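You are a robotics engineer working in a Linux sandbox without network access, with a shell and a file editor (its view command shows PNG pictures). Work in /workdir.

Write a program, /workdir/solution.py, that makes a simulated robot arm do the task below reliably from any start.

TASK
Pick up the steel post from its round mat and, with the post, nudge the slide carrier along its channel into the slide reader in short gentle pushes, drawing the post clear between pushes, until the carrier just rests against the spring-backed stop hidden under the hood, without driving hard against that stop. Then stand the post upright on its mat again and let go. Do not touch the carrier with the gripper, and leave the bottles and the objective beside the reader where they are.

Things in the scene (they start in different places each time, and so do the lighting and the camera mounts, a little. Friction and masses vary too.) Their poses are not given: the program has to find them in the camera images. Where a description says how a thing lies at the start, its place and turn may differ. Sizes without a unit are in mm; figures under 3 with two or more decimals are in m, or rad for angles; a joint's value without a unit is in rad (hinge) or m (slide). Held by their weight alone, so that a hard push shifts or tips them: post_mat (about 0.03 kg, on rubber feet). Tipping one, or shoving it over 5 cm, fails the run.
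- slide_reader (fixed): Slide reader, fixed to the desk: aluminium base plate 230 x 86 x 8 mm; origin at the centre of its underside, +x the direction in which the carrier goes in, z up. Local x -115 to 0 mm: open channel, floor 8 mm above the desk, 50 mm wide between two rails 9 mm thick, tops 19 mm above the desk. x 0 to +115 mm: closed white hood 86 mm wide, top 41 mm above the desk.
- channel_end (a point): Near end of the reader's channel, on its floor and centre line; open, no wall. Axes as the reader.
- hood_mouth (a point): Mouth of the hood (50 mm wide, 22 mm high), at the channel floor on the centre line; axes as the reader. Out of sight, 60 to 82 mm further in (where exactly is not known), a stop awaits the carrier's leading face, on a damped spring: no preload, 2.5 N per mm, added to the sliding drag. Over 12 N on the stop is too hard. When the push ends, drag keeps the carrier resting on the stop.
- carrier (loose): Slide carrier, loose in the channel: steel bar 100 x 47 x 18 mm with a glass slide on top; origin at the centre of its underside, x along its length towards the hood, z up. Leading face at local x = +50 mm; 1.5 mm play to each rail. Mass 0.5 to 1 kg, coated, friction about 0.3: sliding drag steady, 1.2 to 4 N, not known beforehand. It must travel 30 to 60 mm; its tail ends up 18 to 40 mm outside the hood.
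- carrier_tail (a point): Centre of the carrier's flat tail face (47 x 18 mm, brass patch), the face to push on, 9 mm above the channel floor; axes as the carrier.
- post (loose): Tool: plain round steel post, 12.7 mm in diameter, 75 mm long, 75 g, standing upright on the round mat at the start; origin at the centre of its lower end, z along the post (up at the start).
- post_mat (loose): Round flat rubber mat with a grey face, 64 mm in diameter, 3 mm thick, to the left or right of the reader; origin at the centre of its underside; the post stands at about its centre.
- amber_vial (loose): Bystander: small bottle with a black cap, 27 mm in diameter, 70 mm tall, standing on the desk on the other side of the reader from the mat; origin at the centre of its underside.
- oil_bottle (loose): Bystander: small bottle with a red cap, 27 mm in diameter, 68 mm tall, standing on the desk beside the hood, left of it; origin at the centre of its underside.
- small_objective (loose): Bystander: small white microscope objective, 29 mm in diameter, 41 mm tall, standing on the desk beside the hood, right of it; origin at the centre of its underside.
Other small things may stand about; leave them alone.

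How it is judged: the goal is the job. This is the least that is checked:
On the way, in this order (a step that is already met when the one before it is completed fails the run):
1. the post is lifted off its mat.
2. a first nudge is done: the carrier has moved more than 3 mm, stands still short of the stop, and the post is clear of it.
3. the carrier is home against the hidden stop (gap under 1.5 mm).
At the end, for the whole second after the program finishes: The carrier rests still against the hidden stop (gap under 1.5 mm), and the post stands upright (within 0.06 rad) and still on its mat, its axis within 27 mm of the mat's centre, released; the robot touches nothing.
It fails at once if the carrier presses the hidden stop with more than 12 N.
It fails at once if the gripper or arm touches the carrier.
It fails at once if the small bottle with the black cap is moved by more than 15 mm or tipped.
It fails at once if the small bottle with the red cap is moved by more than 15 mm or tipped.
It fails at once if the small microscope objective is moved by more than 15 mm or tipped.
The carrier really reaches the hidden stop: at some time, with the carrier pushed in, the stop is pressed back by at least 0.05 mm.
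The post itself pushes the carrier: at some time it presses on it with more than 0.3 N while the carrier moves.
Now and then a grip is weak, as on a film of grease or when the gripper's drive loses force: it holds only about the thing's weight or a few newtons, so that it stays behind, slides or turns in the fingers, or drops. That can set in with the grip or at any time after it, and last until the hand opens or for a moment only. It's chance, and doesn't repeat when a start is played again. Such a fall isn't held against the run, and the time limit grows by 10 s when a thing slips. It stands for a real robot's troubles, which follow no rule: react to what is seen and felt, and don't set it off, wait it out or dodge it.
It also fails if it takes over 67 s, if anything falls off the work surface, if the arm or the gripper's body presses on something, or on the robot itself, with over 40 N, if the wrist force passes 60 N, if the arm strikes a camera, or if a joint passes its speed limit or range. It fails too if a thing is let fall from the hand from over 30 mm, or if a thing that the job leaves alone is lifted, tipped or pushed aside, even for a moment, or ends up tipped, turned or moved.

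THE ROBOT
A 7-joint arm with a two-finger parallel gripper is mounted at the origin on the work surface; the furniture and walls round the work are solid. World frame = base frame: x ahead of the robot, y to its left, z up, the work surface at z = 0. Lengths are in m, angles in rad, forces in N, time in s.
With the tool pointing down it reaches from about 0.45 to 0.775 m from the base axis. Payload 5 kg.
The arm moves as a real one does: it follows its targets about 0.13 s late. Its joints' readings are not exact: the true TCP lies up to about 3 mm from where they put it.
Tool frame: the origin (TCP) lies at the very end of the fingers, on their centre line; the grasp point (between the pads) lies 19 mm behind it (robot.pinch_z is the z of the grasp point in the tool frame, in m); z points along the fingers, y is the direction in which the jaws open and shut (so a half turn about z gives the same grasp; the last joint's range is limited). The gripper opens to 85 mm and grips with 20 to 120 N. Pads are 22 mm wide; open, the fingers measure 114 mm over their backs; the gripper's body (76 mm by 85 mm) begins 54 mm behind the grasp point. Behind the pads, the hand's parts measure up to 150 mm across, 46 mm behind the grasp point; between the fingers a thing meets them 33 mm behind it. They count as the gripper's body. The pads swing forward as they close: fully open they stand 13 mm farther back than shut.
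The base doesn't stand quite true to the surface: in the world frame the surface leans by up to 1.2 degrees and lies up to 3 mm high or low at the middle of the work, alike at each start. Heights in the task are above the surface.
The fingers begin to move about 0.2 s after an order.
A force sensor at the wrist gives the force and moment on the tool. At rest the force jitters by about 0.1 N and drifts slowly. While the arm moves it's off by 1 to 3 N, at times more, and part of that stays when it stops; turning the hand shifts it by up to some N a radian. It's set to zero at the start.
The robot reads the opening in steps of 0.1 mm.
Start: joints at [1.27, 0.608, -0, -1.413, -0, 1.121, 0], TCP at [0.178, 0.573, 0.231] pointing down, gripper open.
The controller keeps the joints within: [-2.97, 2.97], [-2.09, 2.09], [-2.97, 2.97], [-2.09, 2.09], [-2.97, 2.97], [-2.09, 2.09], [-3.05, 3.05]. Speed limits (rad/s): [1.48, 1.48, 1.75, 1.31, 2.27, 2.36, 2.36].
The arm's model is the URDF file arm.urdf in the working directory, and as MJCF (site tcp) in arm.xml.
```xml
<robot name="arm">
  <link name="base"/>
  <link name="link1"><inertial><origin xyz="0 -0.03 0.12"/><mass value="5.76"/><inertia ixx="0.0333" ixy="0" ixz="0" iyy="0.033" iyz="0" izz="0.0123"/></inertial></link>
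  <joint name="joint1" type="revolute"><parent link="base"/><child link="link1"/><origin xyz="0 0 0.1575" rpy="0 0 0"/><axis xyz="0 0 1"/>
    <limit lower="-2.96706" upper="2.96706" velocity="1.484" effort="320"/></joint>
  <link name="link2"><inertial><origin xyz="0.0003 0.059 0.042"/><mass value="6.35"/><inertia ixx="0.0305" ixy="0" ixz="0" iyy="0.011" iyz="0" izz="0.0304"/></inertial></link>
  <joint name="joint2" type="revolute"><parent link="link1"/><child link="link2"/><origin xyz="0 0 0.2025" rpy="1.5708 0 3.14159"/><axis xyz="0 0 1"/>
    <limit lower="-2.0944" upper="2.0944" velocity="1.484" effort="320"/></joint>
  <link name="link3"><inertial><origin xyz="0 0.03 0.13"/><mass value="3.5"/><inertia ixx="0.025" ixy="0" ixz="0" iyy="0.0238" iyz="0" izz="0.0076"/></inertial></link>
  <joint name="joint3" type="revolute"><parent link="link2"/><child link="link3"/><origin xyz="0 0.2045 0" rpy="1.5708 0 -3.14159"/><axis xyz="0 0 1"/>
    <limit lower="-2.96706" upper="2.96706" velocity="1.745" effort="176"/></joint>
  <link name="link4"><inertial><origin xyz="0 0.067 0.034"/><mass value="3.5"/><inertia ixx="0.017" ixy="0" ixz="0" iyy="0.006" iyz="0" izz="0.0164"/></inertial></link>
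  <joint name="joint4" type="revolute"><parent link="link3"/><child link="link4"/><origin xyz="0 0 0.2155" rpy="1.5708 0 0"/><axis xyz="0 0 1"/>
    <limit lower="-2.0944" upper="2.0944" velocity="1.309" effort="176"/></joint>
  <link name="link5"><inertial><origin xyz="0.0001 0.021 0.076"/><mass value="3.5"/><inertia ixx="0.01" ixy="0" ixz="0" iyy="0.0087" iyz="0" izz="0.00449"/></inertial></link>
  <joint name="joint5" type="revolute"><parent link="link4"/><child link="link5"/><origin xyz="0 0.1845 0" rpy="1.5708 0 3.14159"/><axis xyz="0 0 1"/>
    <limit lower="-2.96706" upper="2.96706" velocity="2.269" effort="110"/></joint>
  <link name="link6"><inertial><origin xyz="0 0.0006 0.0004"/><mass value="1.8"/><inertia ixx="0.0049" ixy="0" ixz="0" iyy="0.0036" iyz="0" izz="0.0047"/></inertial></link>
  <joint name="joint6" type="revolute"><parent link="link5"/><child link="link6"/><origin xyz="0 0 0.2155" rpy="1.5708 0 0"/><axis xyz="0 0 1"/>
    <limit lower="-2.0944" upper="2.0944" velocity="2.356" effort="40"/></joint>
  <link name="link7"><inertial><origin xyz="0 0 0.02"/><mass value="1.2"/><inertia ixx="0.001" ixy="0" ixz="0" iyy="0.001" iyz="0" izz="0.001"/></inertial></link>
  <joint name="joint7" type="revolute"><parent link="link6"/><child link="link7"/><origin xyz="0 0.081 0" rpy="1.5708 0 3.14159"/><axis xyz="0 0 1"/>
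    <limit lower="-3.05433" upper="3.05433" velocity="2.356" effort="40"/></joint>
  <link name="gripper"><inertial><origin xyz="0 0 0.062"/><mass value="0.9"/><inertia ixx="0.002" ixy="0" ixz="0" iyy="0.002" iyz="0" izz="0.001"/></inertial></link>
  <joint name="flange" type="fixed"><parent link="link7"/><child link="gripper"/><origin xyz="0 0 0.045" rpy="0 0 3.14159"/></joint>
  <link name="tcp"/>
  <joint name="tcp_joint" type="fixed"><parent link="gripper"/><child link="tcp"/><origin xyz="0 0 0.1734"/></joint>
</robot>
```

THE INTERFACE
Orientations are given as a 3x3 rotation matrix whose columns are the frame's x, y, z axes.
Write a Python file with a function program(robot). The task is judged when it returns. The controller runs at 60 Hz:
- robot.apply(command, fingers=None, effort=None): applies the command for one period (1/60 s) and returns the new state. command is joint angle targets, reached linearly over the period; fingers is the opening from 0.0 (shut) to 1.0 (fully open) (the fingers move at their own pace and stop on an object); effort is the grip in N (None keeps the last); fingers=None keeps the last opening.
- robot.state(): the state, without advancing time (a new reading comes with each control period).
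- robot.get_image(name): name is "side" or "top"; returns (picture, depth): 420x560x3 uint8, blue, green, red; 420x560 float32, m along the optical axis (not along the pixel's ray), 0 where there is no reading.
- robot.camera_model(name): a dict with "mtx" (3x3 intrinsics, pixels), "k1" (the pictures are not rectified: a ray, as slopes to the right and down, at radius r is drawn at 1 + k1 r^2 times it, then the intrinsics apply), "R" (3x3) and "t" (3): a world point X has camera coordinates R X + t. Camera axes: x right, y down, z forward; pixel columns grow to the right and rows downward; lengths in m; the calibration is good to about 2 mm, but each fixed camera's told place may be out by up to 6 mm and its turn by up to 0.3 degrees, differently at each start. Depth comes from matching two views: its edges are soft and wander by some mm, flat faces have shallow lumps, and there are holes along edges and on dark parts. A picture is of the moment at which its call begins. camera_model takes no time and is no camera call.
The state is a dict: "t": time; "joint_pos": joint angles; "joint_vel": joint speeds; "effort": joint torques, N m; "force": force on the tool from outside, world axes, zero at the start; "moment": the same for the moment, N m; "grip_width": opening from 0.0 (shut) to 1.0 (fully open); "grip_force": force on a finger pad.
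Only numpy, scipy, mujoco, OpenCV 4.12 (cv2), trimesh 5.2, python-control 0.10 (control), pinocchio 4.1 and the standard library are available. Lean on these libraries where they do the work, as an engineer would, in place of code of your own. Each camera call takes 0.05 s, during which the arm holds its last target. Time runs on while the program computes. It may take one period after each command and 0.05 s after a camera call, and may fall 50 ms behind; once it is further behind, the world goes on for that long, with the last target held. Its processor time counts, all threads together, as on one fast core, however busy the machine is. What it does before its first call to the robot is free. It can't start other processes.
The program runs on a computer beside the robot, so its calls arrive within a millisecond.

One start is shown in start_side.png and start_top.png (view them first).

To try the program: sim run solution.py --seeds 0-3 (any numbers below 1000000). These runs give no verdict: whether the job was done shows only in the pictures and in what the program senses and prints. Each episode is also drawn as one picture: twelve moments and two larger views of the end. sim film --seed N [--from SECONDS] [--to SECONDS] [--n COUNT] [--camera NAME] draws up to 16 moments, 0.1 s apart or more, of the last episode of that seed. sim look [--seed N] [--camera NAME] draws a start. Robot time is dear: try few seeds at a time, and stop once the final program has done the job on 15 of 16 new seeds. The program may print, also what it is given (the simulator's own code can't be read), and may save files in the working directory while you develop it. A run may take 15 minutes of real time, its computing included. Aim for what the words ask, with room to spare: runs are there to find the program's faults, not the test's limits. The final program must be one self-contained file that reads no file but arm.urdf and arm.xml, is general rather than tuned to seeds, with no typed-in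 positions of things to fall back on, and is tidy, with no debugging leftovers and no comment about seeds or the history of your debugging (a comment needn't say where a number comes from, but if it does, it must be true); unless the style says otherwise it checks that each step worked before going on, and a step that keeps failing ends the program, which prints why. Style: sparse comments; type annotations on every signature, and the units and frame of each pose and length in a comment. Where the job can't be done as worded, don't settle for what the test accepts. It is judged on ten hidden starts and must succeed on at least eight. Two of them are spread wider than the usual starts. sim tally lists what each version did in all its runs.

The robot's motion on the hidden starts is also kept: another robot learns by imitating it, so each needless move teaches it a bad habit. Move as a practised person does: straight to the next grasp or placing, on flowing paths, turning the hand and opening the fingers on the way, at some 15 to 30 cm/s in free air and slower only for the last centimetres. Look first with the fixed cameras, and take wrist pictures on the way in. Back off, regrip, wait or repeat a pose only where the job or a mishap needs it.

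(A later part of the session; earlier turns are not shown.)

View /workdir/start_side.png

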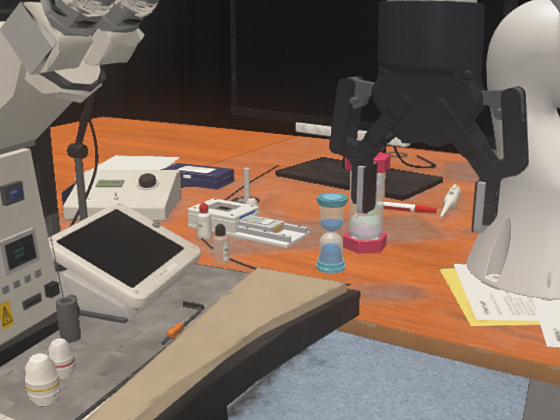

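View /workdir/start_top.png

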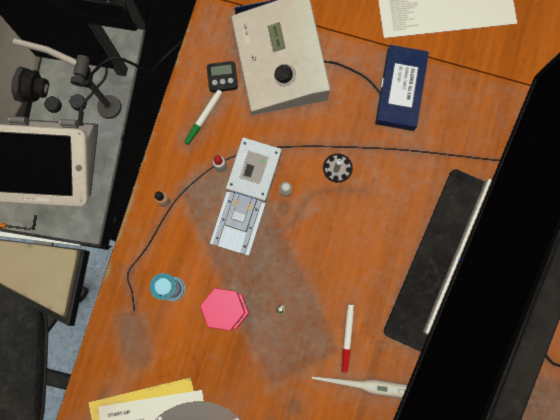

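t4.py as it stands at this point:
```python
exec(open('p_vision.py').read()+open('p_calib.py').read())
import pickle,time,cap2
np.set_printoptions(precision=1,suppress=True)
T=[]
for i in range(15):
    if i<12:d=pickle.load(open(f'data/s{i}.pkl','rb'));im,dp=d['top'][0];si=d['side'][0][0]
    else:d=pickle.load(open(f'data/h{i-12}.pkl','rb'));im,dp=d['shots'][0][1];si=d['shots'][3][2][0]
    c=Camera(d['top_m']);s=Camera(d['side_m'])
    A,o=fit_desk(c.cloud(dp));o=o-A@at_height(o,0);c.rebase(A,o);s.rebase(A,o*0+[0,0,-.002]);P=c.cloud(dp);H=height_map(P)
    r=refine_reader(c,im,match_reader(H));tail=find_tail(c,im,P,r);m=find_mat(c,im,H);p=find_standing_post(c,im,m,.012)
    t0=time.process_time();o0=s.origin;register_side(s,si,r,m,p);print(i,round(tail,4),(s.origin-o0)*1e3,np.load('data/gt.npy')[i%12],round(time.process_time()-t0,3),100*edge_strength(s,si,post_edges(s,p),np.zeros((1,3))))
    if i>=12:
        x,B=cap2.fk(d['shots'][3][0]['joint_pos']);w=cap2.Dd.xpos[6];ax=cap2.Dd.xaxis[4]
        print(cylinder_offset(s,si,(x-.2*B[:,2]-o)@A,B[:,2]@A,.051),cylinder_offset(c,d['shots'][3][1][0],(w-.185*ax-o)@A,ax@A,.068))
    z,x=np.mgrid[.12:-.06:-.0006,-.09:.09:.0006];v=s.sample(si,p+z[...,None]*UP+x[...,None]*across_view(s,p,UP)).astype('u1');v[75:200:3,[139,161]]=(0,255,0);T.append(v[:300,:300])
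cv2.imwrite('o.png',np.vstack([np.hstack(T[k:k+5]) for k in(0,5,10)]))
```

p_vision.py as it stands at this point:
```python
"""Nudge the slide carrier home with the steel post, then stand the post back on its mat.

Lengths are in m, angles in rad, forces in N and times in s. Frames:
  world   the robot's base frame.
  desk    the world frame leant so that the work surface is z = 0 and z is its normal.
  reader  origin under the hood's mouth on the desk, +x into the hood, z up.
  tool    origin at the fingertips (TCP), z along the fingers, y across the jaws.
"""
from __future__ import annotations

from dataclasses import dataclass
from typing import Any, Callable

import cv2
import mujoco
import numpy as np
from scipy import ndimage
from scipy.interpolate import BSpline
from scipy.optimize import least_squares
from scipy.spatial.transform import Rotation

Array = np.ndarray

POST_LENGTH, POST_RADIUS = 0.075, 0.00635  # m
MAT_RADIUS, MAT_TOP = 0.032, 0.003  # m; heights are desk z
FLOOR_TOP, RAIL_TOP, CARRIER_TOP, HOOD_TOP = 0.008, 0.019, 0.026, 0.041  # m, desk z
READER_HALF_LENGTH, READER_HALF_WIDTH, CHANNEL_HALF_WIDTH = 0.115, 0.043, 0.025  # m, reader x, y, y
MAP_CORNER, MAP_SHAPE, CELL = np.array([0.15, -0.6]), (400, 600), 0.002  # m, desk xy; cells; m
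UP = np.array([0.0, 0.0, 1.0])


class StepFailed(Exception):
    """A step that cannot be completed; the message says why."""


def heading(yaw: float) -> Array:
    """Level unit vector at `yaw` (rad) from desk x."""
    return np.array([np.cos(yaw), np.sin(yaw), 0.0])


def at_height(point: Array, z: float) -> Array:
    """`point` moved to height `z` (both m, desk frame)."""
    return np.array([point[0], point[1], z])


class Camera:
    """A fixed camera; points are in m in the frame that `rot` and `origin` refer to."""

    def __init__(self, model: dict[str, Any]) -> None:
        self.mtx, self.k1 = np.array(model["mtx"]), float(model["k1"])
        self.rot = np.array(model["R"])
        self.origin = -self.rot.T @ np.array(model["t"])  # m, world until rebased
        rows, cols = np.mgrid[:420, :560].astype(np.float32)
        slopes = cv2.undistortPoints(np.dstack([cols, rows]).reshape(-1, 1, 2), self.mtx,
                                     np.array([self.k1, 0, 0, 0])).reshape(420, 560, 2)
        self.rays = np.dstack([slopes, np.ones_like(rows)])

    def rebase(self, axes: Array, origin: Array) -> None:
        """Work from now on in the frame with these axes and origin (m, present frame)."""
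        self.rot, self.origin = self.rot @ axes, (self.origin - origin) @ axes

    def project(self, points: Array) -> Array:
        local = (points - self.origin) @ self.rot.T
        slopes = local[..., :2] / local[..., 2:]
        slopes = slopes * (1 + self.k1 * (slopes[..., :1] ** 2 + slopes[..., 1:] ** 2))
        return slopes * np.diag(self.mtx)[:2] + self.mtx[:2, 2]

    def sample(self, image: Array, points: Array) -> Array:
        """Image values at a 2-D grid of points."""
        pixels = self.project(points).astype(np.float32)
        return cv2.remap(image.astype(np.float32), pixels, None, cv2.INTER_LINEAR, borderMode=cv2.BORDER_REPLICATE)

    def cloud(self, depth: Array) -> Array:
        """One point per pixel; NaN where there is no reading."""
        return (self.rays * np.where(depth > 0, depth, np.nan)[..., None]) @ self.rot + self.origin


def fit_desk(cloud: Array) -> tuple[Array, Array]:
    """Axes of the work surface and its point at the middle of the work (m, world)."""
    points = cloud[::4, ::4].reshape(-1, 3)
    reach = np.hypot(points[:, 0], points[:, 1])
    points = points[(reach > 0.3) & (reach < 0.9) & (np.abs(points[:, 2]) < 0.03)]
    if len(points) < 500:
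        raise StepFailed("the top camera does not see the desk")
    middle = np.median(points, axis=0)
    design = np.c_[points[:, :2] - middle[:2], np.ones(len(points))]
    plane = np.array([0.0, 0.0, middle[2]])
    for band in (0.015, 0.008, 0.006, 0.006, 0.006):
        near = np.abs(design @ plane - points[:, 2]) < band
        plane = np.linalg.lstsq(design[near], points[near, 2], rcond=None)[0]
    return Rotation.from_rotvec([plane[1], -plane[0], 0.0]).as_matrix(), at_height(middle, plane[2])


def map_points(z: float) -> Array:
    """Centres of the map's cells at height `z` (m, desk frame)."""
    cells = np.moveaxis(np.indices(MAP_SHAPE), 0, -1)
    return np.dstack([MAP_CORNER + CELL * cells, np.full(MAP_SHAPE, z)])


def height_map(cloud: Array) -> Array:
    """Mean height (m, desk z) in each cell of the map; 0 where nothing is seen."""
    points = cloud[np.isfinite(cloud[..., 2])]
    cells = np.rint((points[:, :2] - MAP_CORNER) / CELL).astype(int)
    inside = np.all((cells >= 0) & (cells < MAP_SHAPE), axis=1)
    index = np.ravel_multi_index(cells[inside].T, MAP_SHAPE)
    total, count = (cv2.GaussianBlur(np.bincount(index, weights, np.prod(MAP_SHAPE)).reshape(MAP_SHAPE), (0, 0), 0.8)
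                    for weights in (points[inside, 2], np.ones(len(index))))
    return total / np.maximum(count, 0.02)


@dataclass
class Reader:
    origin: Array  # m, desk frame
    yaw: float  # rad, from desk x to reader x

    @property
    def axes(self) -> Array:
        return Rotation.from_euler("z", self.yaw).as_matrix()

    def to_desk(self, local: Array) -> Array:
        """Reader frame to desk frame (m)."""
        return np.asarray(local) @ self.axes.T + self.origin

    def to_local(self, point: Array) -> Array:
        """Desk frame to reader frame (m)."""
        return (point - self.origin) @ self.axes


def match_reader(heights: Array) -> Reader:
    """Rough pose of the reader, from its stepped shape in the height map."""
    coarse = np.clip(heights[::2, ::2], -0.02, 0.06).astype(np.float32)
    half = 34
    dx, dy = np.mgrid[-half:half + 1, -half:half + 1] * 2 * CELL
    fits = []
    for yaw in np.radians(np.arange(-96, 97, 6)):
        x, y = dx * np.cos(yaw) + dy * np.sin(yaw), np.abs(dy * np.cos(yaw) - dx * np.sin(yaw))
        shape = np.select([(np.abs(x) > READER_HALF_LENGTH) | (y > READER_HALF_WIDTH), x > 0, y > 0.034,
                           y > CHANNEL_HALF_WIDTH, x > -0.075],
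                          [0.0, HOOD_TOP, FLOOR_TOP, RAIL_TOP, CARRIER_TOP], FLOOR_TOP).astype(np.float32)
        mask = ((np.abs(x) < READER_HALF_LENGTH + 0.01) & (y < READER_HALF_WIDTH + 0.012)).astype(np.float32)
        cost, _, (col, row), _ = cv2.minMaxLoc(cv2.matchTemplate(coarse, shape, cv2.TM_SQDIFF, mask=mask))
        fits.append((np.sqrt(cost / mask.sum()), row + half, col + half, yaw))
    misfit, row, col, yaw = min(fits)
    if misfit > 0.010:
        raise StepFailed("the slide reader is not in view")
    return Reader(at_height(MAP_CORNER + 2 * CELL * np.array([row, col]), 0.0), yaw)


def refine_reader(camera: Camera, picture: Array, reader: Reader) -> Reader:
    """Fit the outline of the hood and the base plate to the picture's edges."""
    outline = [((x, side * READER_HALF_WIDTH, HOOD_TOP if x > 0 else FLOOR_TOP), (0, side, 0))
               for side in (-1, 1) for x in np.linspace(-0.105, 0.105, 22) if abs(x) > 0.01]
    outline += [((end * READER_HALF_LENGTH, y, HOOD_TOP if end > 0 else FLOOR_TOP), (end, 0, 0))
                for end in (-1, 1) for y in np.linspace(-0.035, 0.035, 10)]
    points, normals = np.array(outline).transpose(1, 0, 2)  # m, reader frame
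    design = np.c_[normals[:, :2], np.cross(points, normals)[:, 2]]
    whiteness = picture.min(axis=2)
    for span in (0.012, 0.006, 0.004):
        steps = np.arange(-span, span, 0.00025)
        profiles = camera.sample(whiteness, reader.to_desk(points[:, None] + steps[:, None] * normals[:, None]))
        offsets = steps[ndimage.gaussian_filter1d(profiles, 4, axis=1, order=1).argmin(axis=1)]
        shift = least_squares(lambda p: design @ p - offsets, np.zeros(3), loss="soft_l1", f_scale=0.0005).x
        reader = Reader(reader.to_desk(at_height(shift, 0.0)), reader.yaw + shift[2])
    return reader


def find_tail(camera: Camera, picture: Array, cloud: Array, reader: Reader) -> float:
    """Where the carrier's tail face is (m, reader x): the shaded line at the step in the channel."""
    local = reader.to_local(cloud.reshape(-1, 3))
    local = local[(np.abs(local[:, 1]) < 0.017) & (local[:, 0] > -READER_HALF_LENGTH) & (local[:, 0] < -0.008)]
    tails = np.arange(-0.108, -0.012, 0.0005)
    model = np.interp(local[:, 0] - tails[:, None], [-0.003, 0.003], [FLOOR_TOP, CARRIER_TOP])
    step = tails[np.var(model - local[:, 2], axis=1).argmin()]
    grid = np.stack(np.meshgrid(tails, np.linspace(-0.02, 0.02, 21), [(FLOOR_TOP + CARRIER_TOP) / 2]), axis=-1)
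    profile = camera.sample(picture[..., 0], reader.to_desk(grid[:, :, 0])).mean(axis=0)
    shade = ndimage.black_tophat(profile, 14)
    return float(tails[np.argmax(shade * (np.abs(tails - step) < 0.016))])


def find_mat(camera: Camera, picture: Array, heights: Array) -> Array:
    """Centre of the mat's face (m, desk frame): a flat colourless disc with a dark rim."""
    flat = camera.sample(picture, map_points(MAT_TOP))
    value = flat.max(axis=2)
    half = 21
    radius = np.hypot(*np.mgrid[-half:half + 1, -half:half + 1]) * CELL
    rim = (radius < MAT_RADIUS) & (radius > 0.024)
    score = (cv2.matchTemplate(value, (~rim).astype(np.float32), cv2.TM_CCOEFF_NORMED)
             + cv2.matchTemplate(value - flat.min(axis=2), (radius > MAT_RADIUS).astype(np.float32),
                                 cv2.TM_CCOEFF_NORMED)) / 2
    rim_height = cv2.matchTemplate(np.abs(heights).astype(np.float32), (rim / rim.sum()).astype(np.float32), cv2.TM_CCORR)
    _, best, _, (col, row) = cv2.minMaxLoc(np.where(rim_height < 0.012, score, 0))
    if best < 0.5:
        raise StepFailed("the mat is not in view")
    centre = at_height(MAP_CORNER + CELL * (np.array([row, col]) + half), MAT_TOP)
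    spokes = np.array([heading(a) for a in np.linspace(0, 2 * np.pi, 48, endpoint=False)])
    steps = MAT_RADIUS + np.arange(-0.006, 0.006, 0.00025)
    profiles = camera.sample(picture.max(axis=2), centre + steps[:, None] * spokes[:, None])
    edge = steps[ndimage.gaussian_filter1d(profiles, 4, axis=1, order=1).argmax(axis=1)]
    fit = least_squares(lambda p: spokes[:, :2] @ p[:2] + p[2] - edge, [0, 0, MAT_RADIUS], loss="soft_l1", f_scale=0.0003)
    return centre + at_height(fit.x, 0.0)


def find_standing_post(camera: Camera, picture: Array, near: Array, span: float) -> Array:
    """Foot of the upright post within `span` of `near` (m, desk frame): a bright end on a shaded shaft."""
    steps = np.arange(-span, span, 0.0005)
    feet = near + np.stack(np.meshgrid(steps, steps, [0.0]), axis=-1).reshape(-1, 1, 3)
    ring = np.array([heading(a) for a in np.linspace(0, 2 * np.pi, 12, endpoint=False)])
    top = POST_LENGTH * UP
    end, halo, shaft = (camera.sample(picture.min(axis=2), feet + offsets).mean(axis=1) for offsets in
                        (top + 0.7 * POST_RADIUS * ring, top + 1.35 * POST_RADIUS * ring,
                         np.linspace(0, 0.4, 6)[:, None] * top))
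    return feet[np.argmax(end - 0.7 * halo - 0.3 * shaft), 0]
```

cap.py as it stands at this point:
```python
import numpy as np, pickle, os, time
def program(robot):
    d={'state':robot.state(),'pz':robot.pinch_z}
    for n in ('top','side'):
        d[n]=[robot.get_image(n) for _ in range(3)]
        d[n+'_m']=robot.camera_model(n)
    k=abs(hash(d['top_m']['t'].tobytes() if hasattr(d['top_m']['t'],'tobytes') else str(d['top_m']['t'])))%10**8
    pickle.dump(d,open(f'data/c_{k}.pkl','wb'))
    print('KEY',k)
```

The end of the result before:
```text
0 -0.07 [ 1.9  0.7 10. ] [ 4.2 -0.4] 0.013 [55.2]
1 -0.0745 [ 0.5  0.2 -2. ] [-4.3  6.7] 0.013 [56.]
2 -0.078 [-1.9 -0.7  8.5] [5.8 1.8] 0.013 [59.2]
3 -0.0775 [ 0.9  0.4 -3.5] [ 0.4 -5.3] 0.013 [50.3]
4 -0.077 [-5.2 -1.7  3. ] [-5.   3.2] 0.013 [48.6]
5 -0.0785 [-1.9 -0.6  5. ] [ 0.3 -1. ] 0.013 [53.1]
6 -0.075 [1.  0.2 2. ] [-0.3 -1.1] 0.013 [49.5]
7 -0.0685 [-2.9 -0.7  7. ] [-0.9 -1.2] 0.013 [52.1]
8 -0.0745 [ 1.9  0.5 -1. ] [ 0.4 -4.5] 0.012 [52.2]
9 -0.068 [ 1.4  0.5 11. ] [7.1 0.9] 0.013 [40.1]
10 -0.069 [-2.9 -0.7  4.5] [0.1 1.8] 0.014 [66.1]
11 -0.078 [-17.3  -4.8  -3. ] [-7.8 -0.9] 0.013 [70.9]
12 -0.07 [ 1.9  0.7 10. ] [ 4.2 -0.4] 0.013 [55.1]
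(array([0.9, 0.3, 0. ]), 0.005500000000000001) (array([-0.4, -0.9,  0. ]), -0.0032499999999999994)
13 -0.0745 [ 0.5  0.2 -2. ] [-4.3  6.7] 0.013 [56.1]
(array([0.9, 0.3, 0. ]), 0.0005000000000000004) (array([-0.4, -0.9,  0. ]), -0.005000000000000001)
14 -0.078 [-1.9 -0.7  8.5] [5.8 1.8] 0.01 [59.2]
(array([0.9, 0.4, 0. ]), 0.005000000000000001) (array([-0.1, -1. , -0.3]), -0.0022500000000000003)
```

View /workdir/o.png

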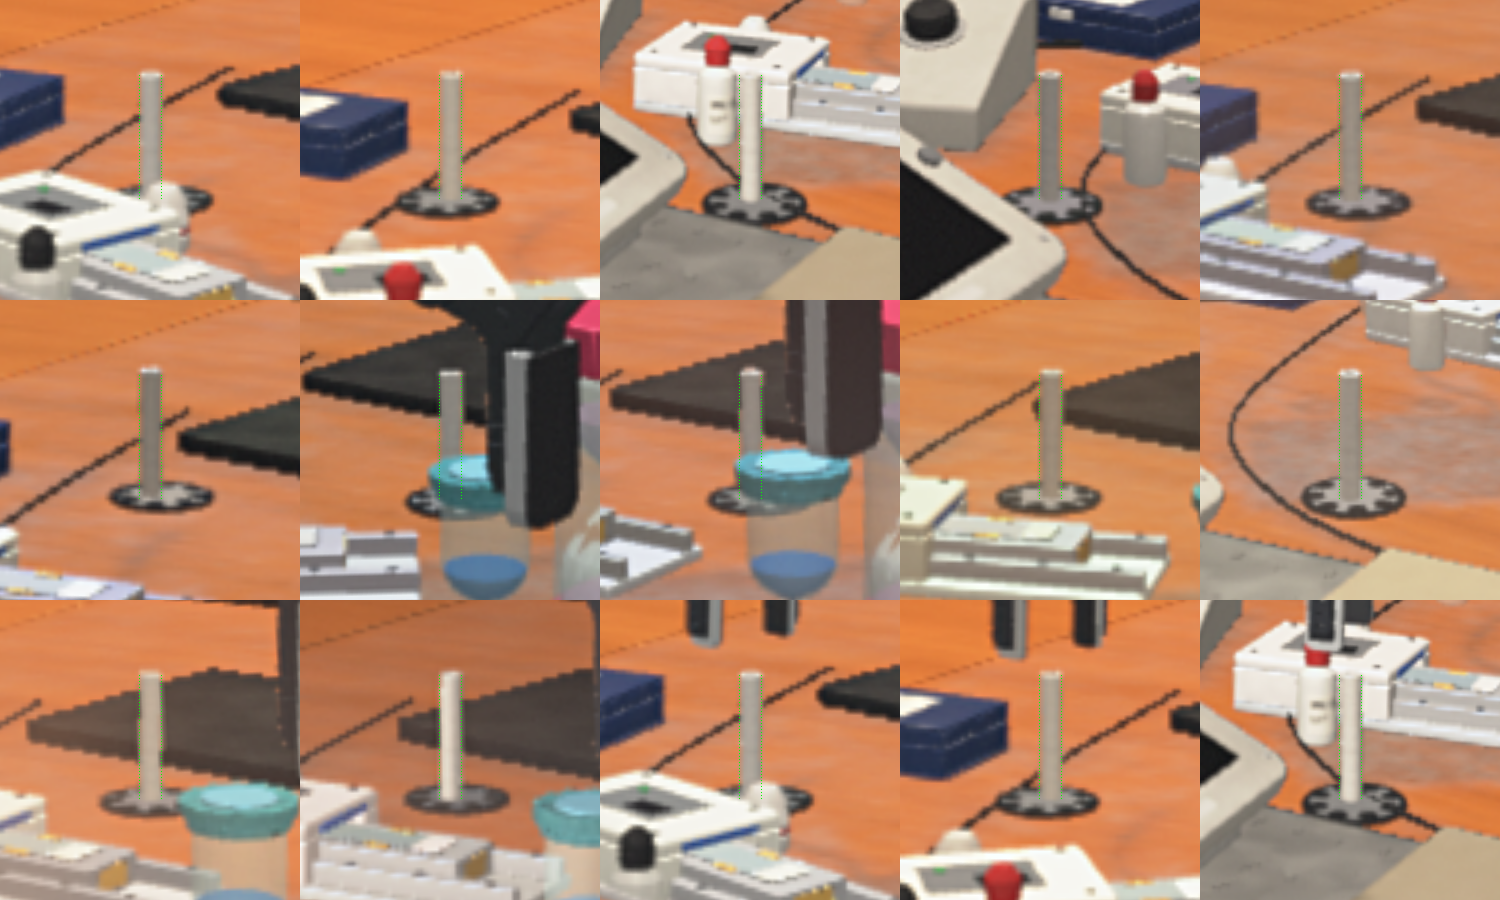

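```bash
cd /workdir; cat > p_motion.py <<'E'


@dataclass
class Pose:
    pos: Array  # m, TCP in the desk frame
    rot: Array  # tool axes in the desk frame

    def moved(self, offset: Array) -> Pose:
        """The pose shifted by `offset` (m, desk frame)."""
        return Pose(self.pos + offset, self.rot)


@dataclass
class Grip:
    """How the post sits in the hand; its axis crosses the tool's at the pinch."""
    lean: float = 0.0  # rad, between the two axes, about tool y
    reach: float = 0.057  # m along the post, from its foot to the pinch
    back: float = 0.019  # m along tool z, from the pinch to the TCP

    def pose(self, foot: Array, yaw: float) -> Pose:
        """Tool pose for the post upright at `foot` (m, desk frame), with the jaws shutting along `yaw`."""
        rot = np.c_[heading(yaw + np.pi / 2), heading(yaw), -UP] @ Rotation.from_euler("y", self.lean).as_matrix()
        return Pose(foot + self.reach * UP + self.back * rot[:, 2], rot)

    def lying_pose(self, foot: Array, yaw: float) -> Pose:
        """The same with the post tipped over about `foot` (m, desk frame), the hand uppermost."""
        upright = self.pose(foot, yaw)
        tip = Rotation.from_rotvec(-np.sign(self.lean) * np.pi / 2 * heading(yaw)).as_matrix()
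        return Pose(foot + tip @ (upright.pos - foot), tip @ upright.rot)

    def foot(self, pose: Pose) -> Array:
        """The post's foot (m, desk frame) with the tool at `pose`."""
        return pose.pos + pose.rot @ [-self.reach * np.sin(self.lean), 0, self.reach * np.cos(self.lean) - self.back]


def hull(sections: list[tuple[float, float, float]], squareness: float) -> Array:
    """Points (m, tool frame) round sections of (distance behind the TCP, half size in x, half size in y)."""
    table = np.array(sections)
    ring = np.array([heading(a)[:2] for a in np.linspace(0, 2 * np.pi, 24, endpoint=False)])
    ring /= np.linalg.norm(ring, squareness, axis=1, keepdims=True)
    return np.array([[*(point * half), -back] for back, *half in np.linspace(table[:-1], table[1:], 3).reshape(-1, 3)
                     for point in ring])


FINGERS = hull([(0.0, 0.011, 0.026), (0.035, 0.012, 0.034)], 6)
HAND = np.concatenate([hull([(0.045, 0.014, 0.055), (0.095, 0.02, 0.068)], 6),
                       hull([(0.073, 0.04, 0.045), (0.18, 0.052, 0.052), (0.27, 0.1, 0.1), (0.33, 0.1, 0.1)], 2)])


class Clutter:
    """Everything that stands on the desk, as a height map grown by 0, 6, 12, 18 and 24 mm."""

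    def __init__(self, heights: Array, post: Array) -> None:
        solid = (heights > 0.008) & (np.linalg.norm(map_points(post[2]) - post, axis=2) > 0.025)
        layers = [np.where(solid, heights, -1).astype(np.float32)]  # m, desk z
        for _ in range(4):
            layers.append(cv2.dilate(layers[-1], cv2.getStructuringElement(cv2.MORPH_ELLIPSE, (7, 7))) + 3 * CELL)
        self.layers = np.array(layers)

    def crowding(self, points: Array) -> int:
        """How many of the layers the points (m, desk frame) enter: 0 is well clear, 5 is touching."""
        cells = np.clip(np.rint((points[:, :2] - MAP_CORNER) / CELL).astype(int), 0, np.array(MAP_SHAPE) - 1)
        return int(np.any(self.layers[:, cells[:, 0], cells[:, 1]] > points[:, 2], axis=1).sum())

    def cost(self, pose: Pose, shape: Array) -> float:
        """Penalty for a shape (m, tool frame) coming near things with the tool at `pose`."""
        return 0.25 * self.crowding(pose.pos + shape @ pose.rot.T) ** 2


def arch(start: Pose, goal: Pose, rise: float, sink: float, level: float) -> list[Pose]:
    """Rounded path: straight up by `rise`, across no lower than `level` (desk z), straight down by `sink` (m)."""
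    first, last = start.pos + rise * UP, goal.pos + sink * UP
    across = at_height(last - first, 0.0)
    bend = min(0.03, np.linalg.norm(across) / 2)
    over_first = at_height(first, max(first[2] + (bend if rise else 0.0), level))
    over_last = at_height(last, max(last[2] + bend, level))
    control = [first, over_first, *np.linspace(over_first, over_last, 6)[[2, 3]], over_last, last]
    curve = BSpline([0, 0, 0, 1, 2, 3, 4, 4, 4], control, 2)(np.linspace(0, 4, 200))
    line = np.vstack([start.pos, curve, goal.pos])
    travelled = np.r_[0, np.cumsum(np.linalg.norm(np.diff(line, axis=0), axis=1) + 1e-9)]
    marks = np.linspace(0, travelled[-1], 80)
    points = np.column_stack([np.interp(marks, travelled, column) for column in line.T])
    turning = travelled[[1, -2]] if travelled[-2] - travelled[1] > 0.02 else travelled[[0, -1]]
    share = np.interp(marks, turning, [0, 1])
    turn = Rotation.from_matrix(goal.rot @ start.rot.T).as_rotvec()
    rots = Rotation.from_rotvec(np.outer(share ** 2 * (3 - 2 * share), turn)).as_matrix() @ start.rot
    return [Pose(point, rot) for point, rot in zip(points, rots)]


class Arm:
    """Moves the tool in the desk frame and keeps the latest readings."""

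    def __init__(self, robot: Any, model: mujoco.MjModel, axes: Array, origin: Array) -> None:
        self.robot, self.model, self.data = robot, model, mujoco.MjData(model)
        self.axes, self.origin = axes, origin  # the desk frame in the world; m
        self.origin_error = np.zeros(3)  # m, world; blended into `origin` on the move
        self.state = robot.state()
        self.joints = np.array(self.state["joint_pos"])
        self.target = self.forward(self.joints)
        self.forces = [np.zeros(3)]  # N, desk axes
        self.opening = FULL_OPENING  # m, as ordered

    def forward(self, joints: Array) -> Pose:
        self.data.qpos[:] = joints
        mujoco.mj_kinematics(self.model, self.data)
        tcp = self.data.site("tcp")
        return Pose((tcp.xpos - self.origin) @ self.axes, self.axes.T @ tcp.xmat.reshape(3, 3))

    def inverse(self, goal: Pose, joints: Array) -> Array:
        """Joint angles for `goal` near `joints`, with the elbow kept upright."""
        jacobian = np.zeros((6, 7))
        for _ in range(2):
            now = self.forward(joints)
            mujoco.mj_comPos(self.model, self.data)
            mujoco.mj_jacSite(self.model, self.data, jacobian[:3], jacobian[3:], self.model.site("tcp").id)
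            jacobian[:, 2] = 0
            error = np.array([goal.pos - now.pos, cv2.Rodrigues(goal.rot @ now.rot.T)[0].ravel()]) @ self.axes.T
            joints = joints + jacobian.T @ np.linalg.solve(jacobian @ jacobian.T + 1e-5 * np.eye(6), error.ravel())
        return joints

    def pose(self) -> Pose:
        return self.forward(self.state["joint_pos"])

    def on_axis(self, joint: str, distance: float) -> tuple[Array, Array]:
        """The point `distance` from the wrist's centre along a joint's axis (m, desk frame), and that axis."""
        self.pose()
        axis = self.data.joint(joint).xaxis @ self.axes
        return (self.data.joint("joint6").xanchor - self.origin) @ self.axes + distance * axis, axis

    def force(self, periods: int) -> Array:
        """Mean of the last wrist forces (N, desk axes)."""
        return np.mean(self.forces[-periods:], axis=0)

    def width(self) -> float:
        """Gap between the pads (m)."""
        return self.state["grip_width"] * FULL_OPENING

    def step(self, target: Pose) -> None:
        self.origin, self.origin_error = self.origin + 0.12 * self.origin_error, 0.88 * self.origin_error
        self.target, self.joints = target, self.inverse(target, self.joints)
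        self.state = self.robot.apply(self.joints, self.opening / FULL_OPENING, GRIP_FORCE)
        self.forces.append(self.state["force"] @ self.axes)

    def hold(self, seconds: float) -> None:
        for _ in range(round(seconds / PERIOD)):
            self.step(self.target)

    def glide(self, offset: Array, seconds: float) -> None:
        """Short straight move by `offset` (m, desk frame)."""
        start = self.target
        for share in np.linspace(0, 1, round(seconds / PERIOD) + 1)[1:]:
            self.step(start.moved(offset * share ** 2 * (3 - 2 * share)))

    def schedule(self, path: list[Pose], careful: float, landing: float) -> list[Pose] | None:
        """One pose a period, down to `landing` (m/s) over the last `careful` m; None if out of reach."""
        joints = [self.joints]
        for pose in path[1:]:
            joints.append(self.inverse(pose, joints[-1]))
            if np.any(np.abs(joints[-1]) > self.model.jnt_range[:, 1] - 0.03) or joints[-1][3] > -0.2:
                return None
        points = np.array([pose.pos for pose in path])
        steps = np.linalg.norm(np.diff(points, axis=0), axis=1) + 1e-9
        travelled = np.r_[0, np.cumsum(steps)]
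        curvature = np.linalg.norm(np.gradient(np.gradient(points, travelled, axis=0), travelled, axis=0), axis=1)
        speed = np.minimum(np.sqrt(2 * ACCELERATION / (curvature + 1e-6)), CRUISE_SPEED)
        speed = np.minimum(speed, 0.6 / np.max(np.abs(np.gradient(joints, travelled, axis=0)) / JOINT_SPEEDS + 1e-6, axis=1))
        speed = np.where(travelled > travelled[-1] - careful, np.minimum(speed, landing), speed)
        speed[[0, -1]] = 0
        speed = np.sqrt(np.min(speed ** 2 + 2 * ACCELERATION * np.abs(travelled - travelled[:, None]), axis=1))
        times = np.r_[0, np.cumsum(2 * steps / (speed[1:] + speed[:-1]))]
        ticks = np.arange(-3 * PERIOD, times[-1] + 4 * PERIOD, PERIOD)
        marks = np.clip(ndimage.uniform_filter1d(np.interp(ticks, times, travelled), 7, mode="nearest"), 0, travelled[-1])
        rots = Slerp(travelled, Rotation.from_matrix([pose.rot for pose in path]))(marks).as_matrix()
        return [Pose(point, rot) for point, rot in zip(CubicSpline(travelled, points)(marks), rots)]

    def touch_down(self, depth: float) -> bool:
        """Sink slowly by up to `depth` (m) until something is felt underneath."""
        for _ in range(round(depth / (TOUCH_SPEED * PERIOD))):
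            self.step(self.target.moved(-TOUCH_SPEED * PERIOD * UP))
            if self.felt_underneath(2.0):
                return True
        return False

    def felt_underneath(self, threshold: float) -> bool:
        """Whether the upward force has just risen by `threshold` (N); if so the arm stops where it is."""
        felt = self.force(2)[2] - np.median(self.forces[-30:], axis=0)[2] > threshold
        if felt:
            self.target = Pose(at_height(self.target.pos, self.pose().pos[2]), self.target.rot)
        return bool(felt)
E
cat > p_job.py <<'E'


class Job:
    """The task, and what is known of the scene so far."""

    def __init__(self, robot: Any, model: mujoco.MjModel) -> None:
        self.robot = robot
        self.top, self.side = Camera(robot.camera_model("top")), Camera(robot.camera_model("side"))
        self.first_picture, depth = robot.get_image("top")
        axes, middle = fit_desk(self.top.cloud(depth))
        origin = middle - axes @ at_height(middle, 0.0)  # m, world
        self.top.rebase(axes, origin)
        # The desk's nominal height is better known than the camera's.
        origin = origin - 0.85 * middle[2] * UP
        self.side.rebase(axes, origin)
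        self.arm = Arm(robot, model, axes, origin)
        self.start = self.arm.target

        cloud = self.top.cloud(depth)
        self.heights = height_map(cloud)
        self.reader = refine_reader(self.top, self.first_picture, match_reader(self.heights))
        self.tail = find_tail(self.top, self.first_picture, cloud, self.reader)  # m, reader x
        self.mat = find_mat(self.top, self.first_picture, self.heights)  # m, desk frame
        self.foot = find_standing_post(self.top, self.first_picture, self.mat, 0.014)  # m, desk frame
        self.clutter = Clutter(self.heights, self.foot)
        self.grip: Grip | None = None
        self.aligned = self.home = False
        self.drags: list[float] = []  # N, one for each nudge

    def run(self) -> None:
        for _ in range(ATTEMPTS):
            try:
                self.pick_up()
                if not self.home:
                    self.enter_channel()
                    self.nudge_home()
                self.put_back()
                return
            except Mishap as mishap:
                print(f"{self.arm.state['t']:.1f} s: {mishap}")
                self.recover()
                if self.home and np.linalg.norm((self.foot - self.mat)[:2]) < MAT_RADIUS / 2:
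                    return
        raise StepFailed(f"the post got out of hand {ATTEMPTS} times")

    def plan(self, goal: Pose, rise: float, sink: float, careful: float, landing: float) -> list[Pose] | None:
        """Timed poses along the lowest arch to `goal` that keeps clear of things; see arch and Arm.schedule."""
        shape = np.concatenate([FINGERS, HAND])

        def crowding(poses: list[Pose]) -> int:
            points = [pose.pos + shape @ pose.rot.T for pose in poses]
            feet = [self.grip.foot(pose) - POST_RADIUS * UP for pose in poses if self.grip]
            return self.clutter.crowding(np.vstack(points + feet))

        start = self.arm.target
        ends = [start.moved(rise * UP), goal.moved(sink * UP)]
        for level in min(end.pos[2] for end in ends) + np.arange(0, 0.25, 0.02):
            path = arch(start, goal, rise, sink, level)
            between = [pose for pose in path[::2] if all(np.hypot(*(pose.pos - end.pos)[:2]) > 0.015 for end in ends)]
            if not between or crowding(between) == 0:
                return self.arm.schedule(path, careful, landing)
        return None

    def choose(self, options: list[tuple[float, Pose, Grip]], rise: float, sink: float, careful: float,
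               landing: float) -> tuple[list[Pose], Grip]:
        """The move to the best reachable of (penalty, pose, grip), and its grip; other arguments as in plan."""
        for _, goal, grip in sorted(options, key=lambda option: option[0] + self.clutter.cost(option[1], HAND))[:12]:
            if move := self.plan(goal, rise, sink, careful, landing):
                return move, grip
        raise StepFailed("there is no clear way to the next pose")

    def rise_over_post(self) -> float:
        """How far (m) the empty hand must go up to pass over the standing post."""
        return max(0.0, FLOOR_TOP + POST_LENGTH + 0.005 - self.arm.target.pos[2])

    def pick_up(self) -> None:
        arm = self.arm
        if np.hypot(*(arm.target.pos - self.foot)[:2]) < 0.015 and arm.target.rot[2, 2] < -0.9:
            yaw, rise, sink, turns = np.arctan2(*arm.target.rot[1::-1, 1]), 0.0, 0.0, [0.0]
        else:
            yaw, rise, sink, turns = np.arctan2(self.foot[1], self.foot[0]), self.rise_over_post(), 0.05, TURNS
        options = [(abs(turn) + 5 * abs(lean), Grip(lean).pose(self.foot, yaw + turn), Grip(lean))
                   for turn in turns for lean in (0.0, -0.15, 0.15, -0.3, 0.3)]
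        move, grip = self.choose(options, rise, sink, 0.05, 0.09)
        arm.opening = GRASP_OPENING
        for pose in move:
            arm.step(pose)
            if not self.aligned and np.linalg.norm(pose.pos - move[-1].pos) < 0.048:
                self.align()
        self.close(grip)

    def align(self) -> None:
        """Cancel the cameras' mounting errors by where they see two round parts of the arm."""
        arm = self.arm
        flange = arm.on_axis("joint7", FLANGE_OFFSET)
        picture = self.robot.get_image("side")[0]
        register_side(self.side, picture, self.reader, self.mat, self.foot)
        sightings = [cylinder_offset(self.side, picture, *flange, FLANGE_RADIUS)]
        arm.state = self.robot.state()
        forearm = arm.on_axis("joint5", FOREARM_OFFSET)
        sightings.append(cylinder_offset(self.top, self.robot.get_image("top")[0], *forearm, FOREARM_RADIUS))
        directions = np.array([direction[:2] for direction, _ in sightings])
        offsets = np.array([offset for _, offset in sightings])
        error = np.linalg.solve(directions.T @ directions + 0.07 * np.eye(2), directions.T @ offsets)  # m, desk xy
        arm.origin_error = -arm.axes @ at_height(error, 0.0)
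        self.aligned = True

    def close(self, grip: Grip) -> None:
        arm = self.arm
        arm.opening = 0.0
        widths = []
        while len(widths) < 24 or (np.ptp(widths[-6:]) > 0.00015 and len(widths) < 120):
            arm.step(arm.target)
            widths.append(arm.width())
        self.grip = grip
        if abs(arm.width() - 2 * POST_RADIUS) > 0.003:
            raise Mishap("the fingers did not shut on the post")

    def carry(self, move: list[Pose]) -> bool:
        """Follow a move with the post in hand; True if it met something on the way down."""
        arm = self.arm
        for index, pose in enumerate(move):
            arm.step(pose)
            if arm.width() < 1.5 * POST_RADIUS:
                for ahead in (1, 2, 3, 3, 4, 4, 5):
                    arm.step(move[min(index + ahead, len(move) - 1)])
                raise Mishap("the post slipped out of the fingers")
            if np.linalg.norm(pose.pos - move[-1].pos) < 0.035 and arm.felt_underneath(4.0):
                return True
        return False

    def set_down(self, touching: bool) -> None:
        """Stand the post on what is under it and open the fingers."""
        arm = self.arm
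        if not touching and not arm.touch_down(0.014):
            raise Mishap("nothing was felt under the post")
        arm.opening = GRASP_OPENING
        arm.hold(0.4)
        self.foot = self.grounded(self.grip.foot(arm.target))
        self.grip = None

    def grounded(self, point: Array) -> Array:
        """`point` dropped on to the mat, the channel's floor or the desk (m, desk frame)."""
        if np.all(np.abs(self.reader.to_local(point)[:2]) < [READER_HALF_LENGTH, CHANNEL_HALF_WIDTH]):
            return at_height(point, FLOOR_TOP)
        return at_height(point, MAT_TOP if np.hypot(*(point - self.mat)[:2]) < MAT_RADIUS else 0.0)

    def enter_channel(self) -> None:
        """Hang the post behind the carrier; the jaws shut along the push, so that a pad backs the post."""
        foot = self.reader.to_desk([self.tail - POST_RADIUS - 0.009, 0.0, FLOOR_TOP + 0.005])
        options = [(2 * abs(turn), self.grip.pose(foot, self.reader.yaw + turn), self.grip) for turn in TURNS]
        arrived = np.hypot(*(self.foot - foot)[:2]) < 0.015
        rise, sink = (0.0, 0.0) if arrived else (LIFT, 0.04)
        if self.carry(self.choose(options, rise, sink, 0.025, 0.05)[0]):
            self.set_down(touching=True)
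            raise Mishap("the post had slid down in the fingers")
        self.arm.hold(0.2)

    def nudge_home(self) -> None:
        inward = heading(self.reader.yaw)
        for _ in range(12):
            if self.nudge():
                self.home = True
                # Let the spring relax slowly, or it throws the carrier back off the stop.
                self.arm.glide(-0.008 * inward, 1.1)
                return
            self.arm.glide(-DRAW_BACK * inward, 0.3)
            self.arm.hold(0.1)
        raise StepFailed("the carrier does not reach the stop")

    def post_front(self, pose: Pose) -> float:
        """Where the post's pushing flank is (m, reader x) with the tool at `pose`."""
        return float(self.reader.to_local(self.grip.foot(pose))[0] + POST_RADIUS)

    def nudge(self) -> bool:
        """One short push; True if it ended on the stop's spring."""
        arm, inward = self.arm, heading(self.reader.yaw)
        first, end, width = self.tail, self.tail + STROKE, arm.width()
        free = [arm.force(3) @ inward]
        sliding: list[float] = []
        speed, pressed = 0.0, False
        while (front := self.post_front(arm.target)) < end:
            wanted = FEEL_SPEED if front > max(STOP_RANGE[0], first - 0.002) else PUSH_SPEED
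            speed += np.clip(wanted - speed, -0.2 * PERIOD, 0.2 * PERIOD)
            arm.step(arm.target.moved(speed * PERIOD * inward))
            push = np.median(free) - arm.force(4) @ inward
            reached = self.post_front(arm.pose())
            if reached < first - 0.004 and push < 0.6:
                free.append(arm.force(1) @ inward)
            elif push > 0.6:
                sliding.append(push)
            drag = np.median(self.drags) if self.drags else MAX_DRAG
            if push > drag + STOP_RISE and (reached > STOP_RANGE[0] or push > drag + 2 * STOP_RISE):
                pressed = True
                break
            if abs(arm.width() - width) > 0.002:
                arm.glide((first - DRAW_BACK - front) * inward, 0.6)
                self.set_down(touching=False)
                raise Mishap("the grip gave way in a push")
        arm.hold(0.25 if pressed else 0.1)
        self.tail = self.post_front(arm.target)
        if pressed and np.median(free) - arm.force(6) @ inward > drag + STOP_RISE:
            if self.tail < STOP_RANGE[0]:
                raise StepFailed("the carrier is jammed short of the stop")
            return True
        if self.tail > STOP_RANGE[1]:
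            raise StepFailed("no stop was felt where it should be")
        if len(sliding) > 10 and self.tail < STOP_RANGE[0]:
            self.drags.append(float(np.median(sliding)))
        return False

    def put_back(self) -> None:
        yaw = np.arctan2(*self.arm.target.rot[1::-1, 1])
        foot = self.mat + 0.0015 * UP
        options = [(0.5 * abs(turn), self.grip.pose(foot, yaw + turn), self.grip) for turn in np.radians(range(-160, 161, 20))]
        self.foot = self.grounded(self.grip.foot(self.arm.target))
        self.set_down(self.carry(self.choose(options, LIFT, 0.04, 0.025, 0.05)[0]))
        self.withdraw()
        if not self.post_stands():
            raise Mishap("the post is not seen standing on its mat")

    def withdraw(self) -> None:
        self.arm.glide((self.rise_over_post() + 0.015) * UP, 0.6)
        self.arm.hold(0.15)

    def post_stands(self) -> bool:
        """Whether the side camera sees the post upright where it was left."""
        picture, depth = self.robot.get_image("side")
        offsets = self.side.cloud(depth) - self.foot
        across = across_view(self.side, self.foot, UP)
        filled = ((np.abs(offsets @ across) < 0.01) & (np.abs(offsets @ np.cross(across, UP)) < 0.03)
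                  & (offsets[..., 2] > 0.04) & (offsets[..., 2] < POST_LENGTH))
        shifts = np.linspace(-0.004, 0.004, 17)[:, None] * across
        flanks = [edge_strength(self.side, picture, edges[6:], shifts) for edges in np.split(post_edges(self.side, self.foot), 2)]
        print('stands', filled.sum(), np.minimum(*flanks).max(), np.minimum(*flanks).argmax())
        return bool(np.minimum(*flanks).max() > 0.25)

    def recover(self) -> None:
        self.arm.opening, self.grip = GRASP_OPENING, None
        self.arm.hold(0.4)
        self.withdraw()
        if not self.post_stands():
            raise StepFailed("lost")


def program(robot: Any) -> None:
    cv2.setNumThreads(1)
    model = mujoco.MjModel.from_xml_path("arm.xml")
    try:
        Job(robot, model).run()
        print("Done: the carrier rests on the stop and the post stands on its mat.")
    except StepFailed as failure:
        print(f"Stopped: {failure}.")
E
python3 - <<'E'
s=open('p_vision.py').read()
s=s.replace('import BSpline','import BSpline, CubicSpline').replace('import Rotation','import Rotation, Slerp').replace('Any, Callable','Any')
s=s.replace('''UP = np.array([0.0, 0.0, 1.0])
''','''UP = np.array([0.0, 0.0, 1.0])

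PERIOD = 1 / 60  # s
JOINT_SPEEDS = np.array([1.48, 1.48, 1.75, 1.31, 2.27, 2.36, 2.36])  # rad/s
FLANGE_OFFSET, FLANGE_RADIUS = 0.099, 0.051  # m; offset from the wrist's centre along joint 7
FOREARM_OFFSET, FOREARM_RADIUS = -0.185, 0.068  # m; offset from the wrist's centre along joint 5
FULL_OPENING, GRASP_OPENING = 0.085, 0.036  # m, between the pads
GRIP_FORCE = 40.0  # N
CRUISE_SPEED, PUSH_SPEED, FEEL_SPEED, TOUCH_SPEED = 0.28, 0.022, 0.008, 0.008  # m/s
ACCELERATION = 0.7  # m/s^2
TURNS = np.radians(range(-80, 81, 20))  # rad about desk z, tried round the preferred grasp
LIFT = 0.045  # m, straight up: a post that stays behind is then left standing
STROKE, DRAW_BACK = 0.011, 0.007  # m along reader x, for each nudge
STOP_RANGE = (-0.045, -0.010)  # m, reader x of the tail at the stop, with a margin for error
MAX_DRAG, STOP_RISE = 4.0, 1.5  # N; the stop shows as a rise over the drag
ATTEMPTS = 5
''').replace('''

def heading(''','''

class Mishap(Exception):
    """The post is not where or how it should be, and has to be taken again."""


def heading(''',1)
open('p_vision.py','w').write(s)
E
cat > p_dev.py <<'E'


import pickle, traceback
class Rec:
    def __init__(s, r): s.r=r; s.log=[]; s.pics=[]; s.job=None; s.ph=''
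    def __getattr__(s, k): return getattr(s.r, k)
    def apply(s, q, f=None, e=None):
        f=inject(s,f)
        st=s.r.apply(q,f,e); a=s.job.arm
        s.log.append(dict(st,q=q,f=f,tgt=a.target.pos,pos=a.forward(st['joint_pos']).pos,ph=s.ph)); return st
    def get_image(s,n):
        im=s.r.get_image(n); s.pics.append((n,len(s.log),im)); return im
def inject(s,f): return f
def program(robot):
    cv2.setNumThreads(1); np.set_printoptions(precision=4,suppress=True)
    model=mujoco.MjModel.from_xml_path("arm.xml"); r=Rec(robot)
    k=int(abs(robot.camera_model('top')['t'][0])*1e8); print('KEY',k)
    j=r.job=Job(r,model); print('reader',j.reader.origin,round(j.reader.yaw,2),'tail',round(j.tail,4),'foot',j.foot)
    def wrap(n):
        g=getattr(j,n)
        def h(*a,**kw):
            old=r.ph; r.ph=n; v=g(*a,**kw); r.ph=old
            if n=='align': print('align',j.arm.origin_error)
            if n=='close': print('close',round(j.arm.state['t'],1),round(j.arm.width(),4),j.grip.lean,j.arm.target.rot[:,1])
            if n=='nudge_home': print('home',round(j.arm.state['t'],1),round(j.tail,4),np.array(j.drags))
            return v
        setattr(j,n,h)
    for n in('pick_up','align','close','enter_channel','nudge_home','nudge','put_back','set_down','recover'): wrap(n)
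    try: j.run(); print('DONE')
    except StepFailed as e: print('STOPPED',e)
    finally: pickle.dump(dict(log=r.log,pics=r.pics,ro=j.reader.origin,ry=j.reader.yaw,mat=j.mat,axes=j.arm.axes,top=vars(j.top),side=vars(j.side)),open(f'data/c_{k}.pkl','wb'))
E
cat > go.sh <<'E'
cat p_vision.py p_calib.py p_motion.py p_job.py > solution.py; cat solution.py p_dev.py $2 > dev.py
sim run dev.py --seeds $1 > o.txt; grep -v 'KEY\|printed:' o.txt | sed 's/(forces smoothed.*limit)//'; awk '/^seed/{s=$2;sub(":","",s)} /KEY/{print "mv data/c_"$2".pkl data/r"s".pkl"}' o.txt | sh
E
cat > pl.py <<'E'
import pickle,sys,numpy as np,matplotlib;matplotlib.use('Agg');import matplotlib.pyplot as P
S=sys.argv[1:];f,ax=P.subplots(len(S),3,figsize=(20,4*len(S)),squeeze=False,gridspec_kw=dict(width_ratios=[2,1,1.5]))
for a,s in zip(ax,S):
    d=pickle.load(open(f'data/r{s}.pkl','rb'));L=d['log'];g=lambda k:np.array([l[k] for l in L]);t=g('t');c,n=np.cos(d['ry']),np.sin(d['ry']);R=np.array([[c,-n,0],[n,c,0],[0,0,1]])
    F=g('force')@d['axes']@R;p=(g('pos')-d['ro'])@R*1e3
    a[0].plot(t,F,lw=.7);a[0].set_title(s);k=np.char.startswith(g('ph'),'nudge');a[1].plot(p[k,0]+6.35,-F[k,0],lw=.7)
    a[2].plot(t,g('grip_width')*85,t,g('grip_force'),t,p[:,2]/2,t[1:],np.linalg.norm(np.diff(p,axis=0),axis=1)/np.diff(t)/10)
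    for b in a:b.grid()
P.tight_layout();P.savefig('o.png',dpi=85)
E
time sh go.sh 0-2; python3 pl.py 0 1 2
```

View /workdir/o.png

```text
seed 0: ran (22.44 s, 0.29 s of it while the program computed)
  peaks : {'wrist_N': 10.13, 'joint_speed': 0.53}
    reader [ 0.5304 -0.0881  0.    ] -0.52 tail -0.07 foot [ 0.5743 -0.266   0.003 ]
    align [-0.0056  0.      0.    ]
    close 5.3 0.0116 0.0 [ 0.9074 -0.4204 -0.    ]
    home 17.5 -0.0199 [1.7871 2.1243]
    stands 0 0.58025277 8
    DONE
seed 1: ran (20.83 s, 0.28 s of it while the program computed)
  peaks : {'wrist_N': 12.76, 'joint_speed': 0.6}
    reader [ 0.5119 -0.083   0.    ] 0.55 tail -0.0745 foot [ 0.6209 -0.3212  0.003 ]
    align [ 0.0007 -0.005   0.0001]
    close 5.6 0.0116 0.0 [ 0.8882 -0.4594 -0.    ]
    home 15.9 -0.0306 [1.6518 1.1578]
    stands 0 0.58936685 7
    DONE
seed 2: ran (20.02 s, 0.16 s of it while the program computed)
  peaks : {'wrist_N': 17.2, 'joint_speed': 0.38}
    reader [ 0.5527 -0.0807  0.    ] -0.0 tail -0.078 foot [0.532  0.0841 0.003 ]
    align [-0.0047 -0.0008  0.    ]
    close 4.0 0.0116 0.0 [ 0.9877  0.1561 -0.    ]
    home 15.4 -0.0262 [1.88   1.2872]
    stands 65 0.50054127 3
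    DONE
seed 0 drawn, picture: /workdir/pics/film_18_0.png
seed 1 drawn, picture: /workdir/pics/film_18_1.png
seed 2 drawn, picture: /workdir/pics/film_18_2.png
3 run

real	0m27.250s
user	0m0.046s
sys	0m0.011s
```

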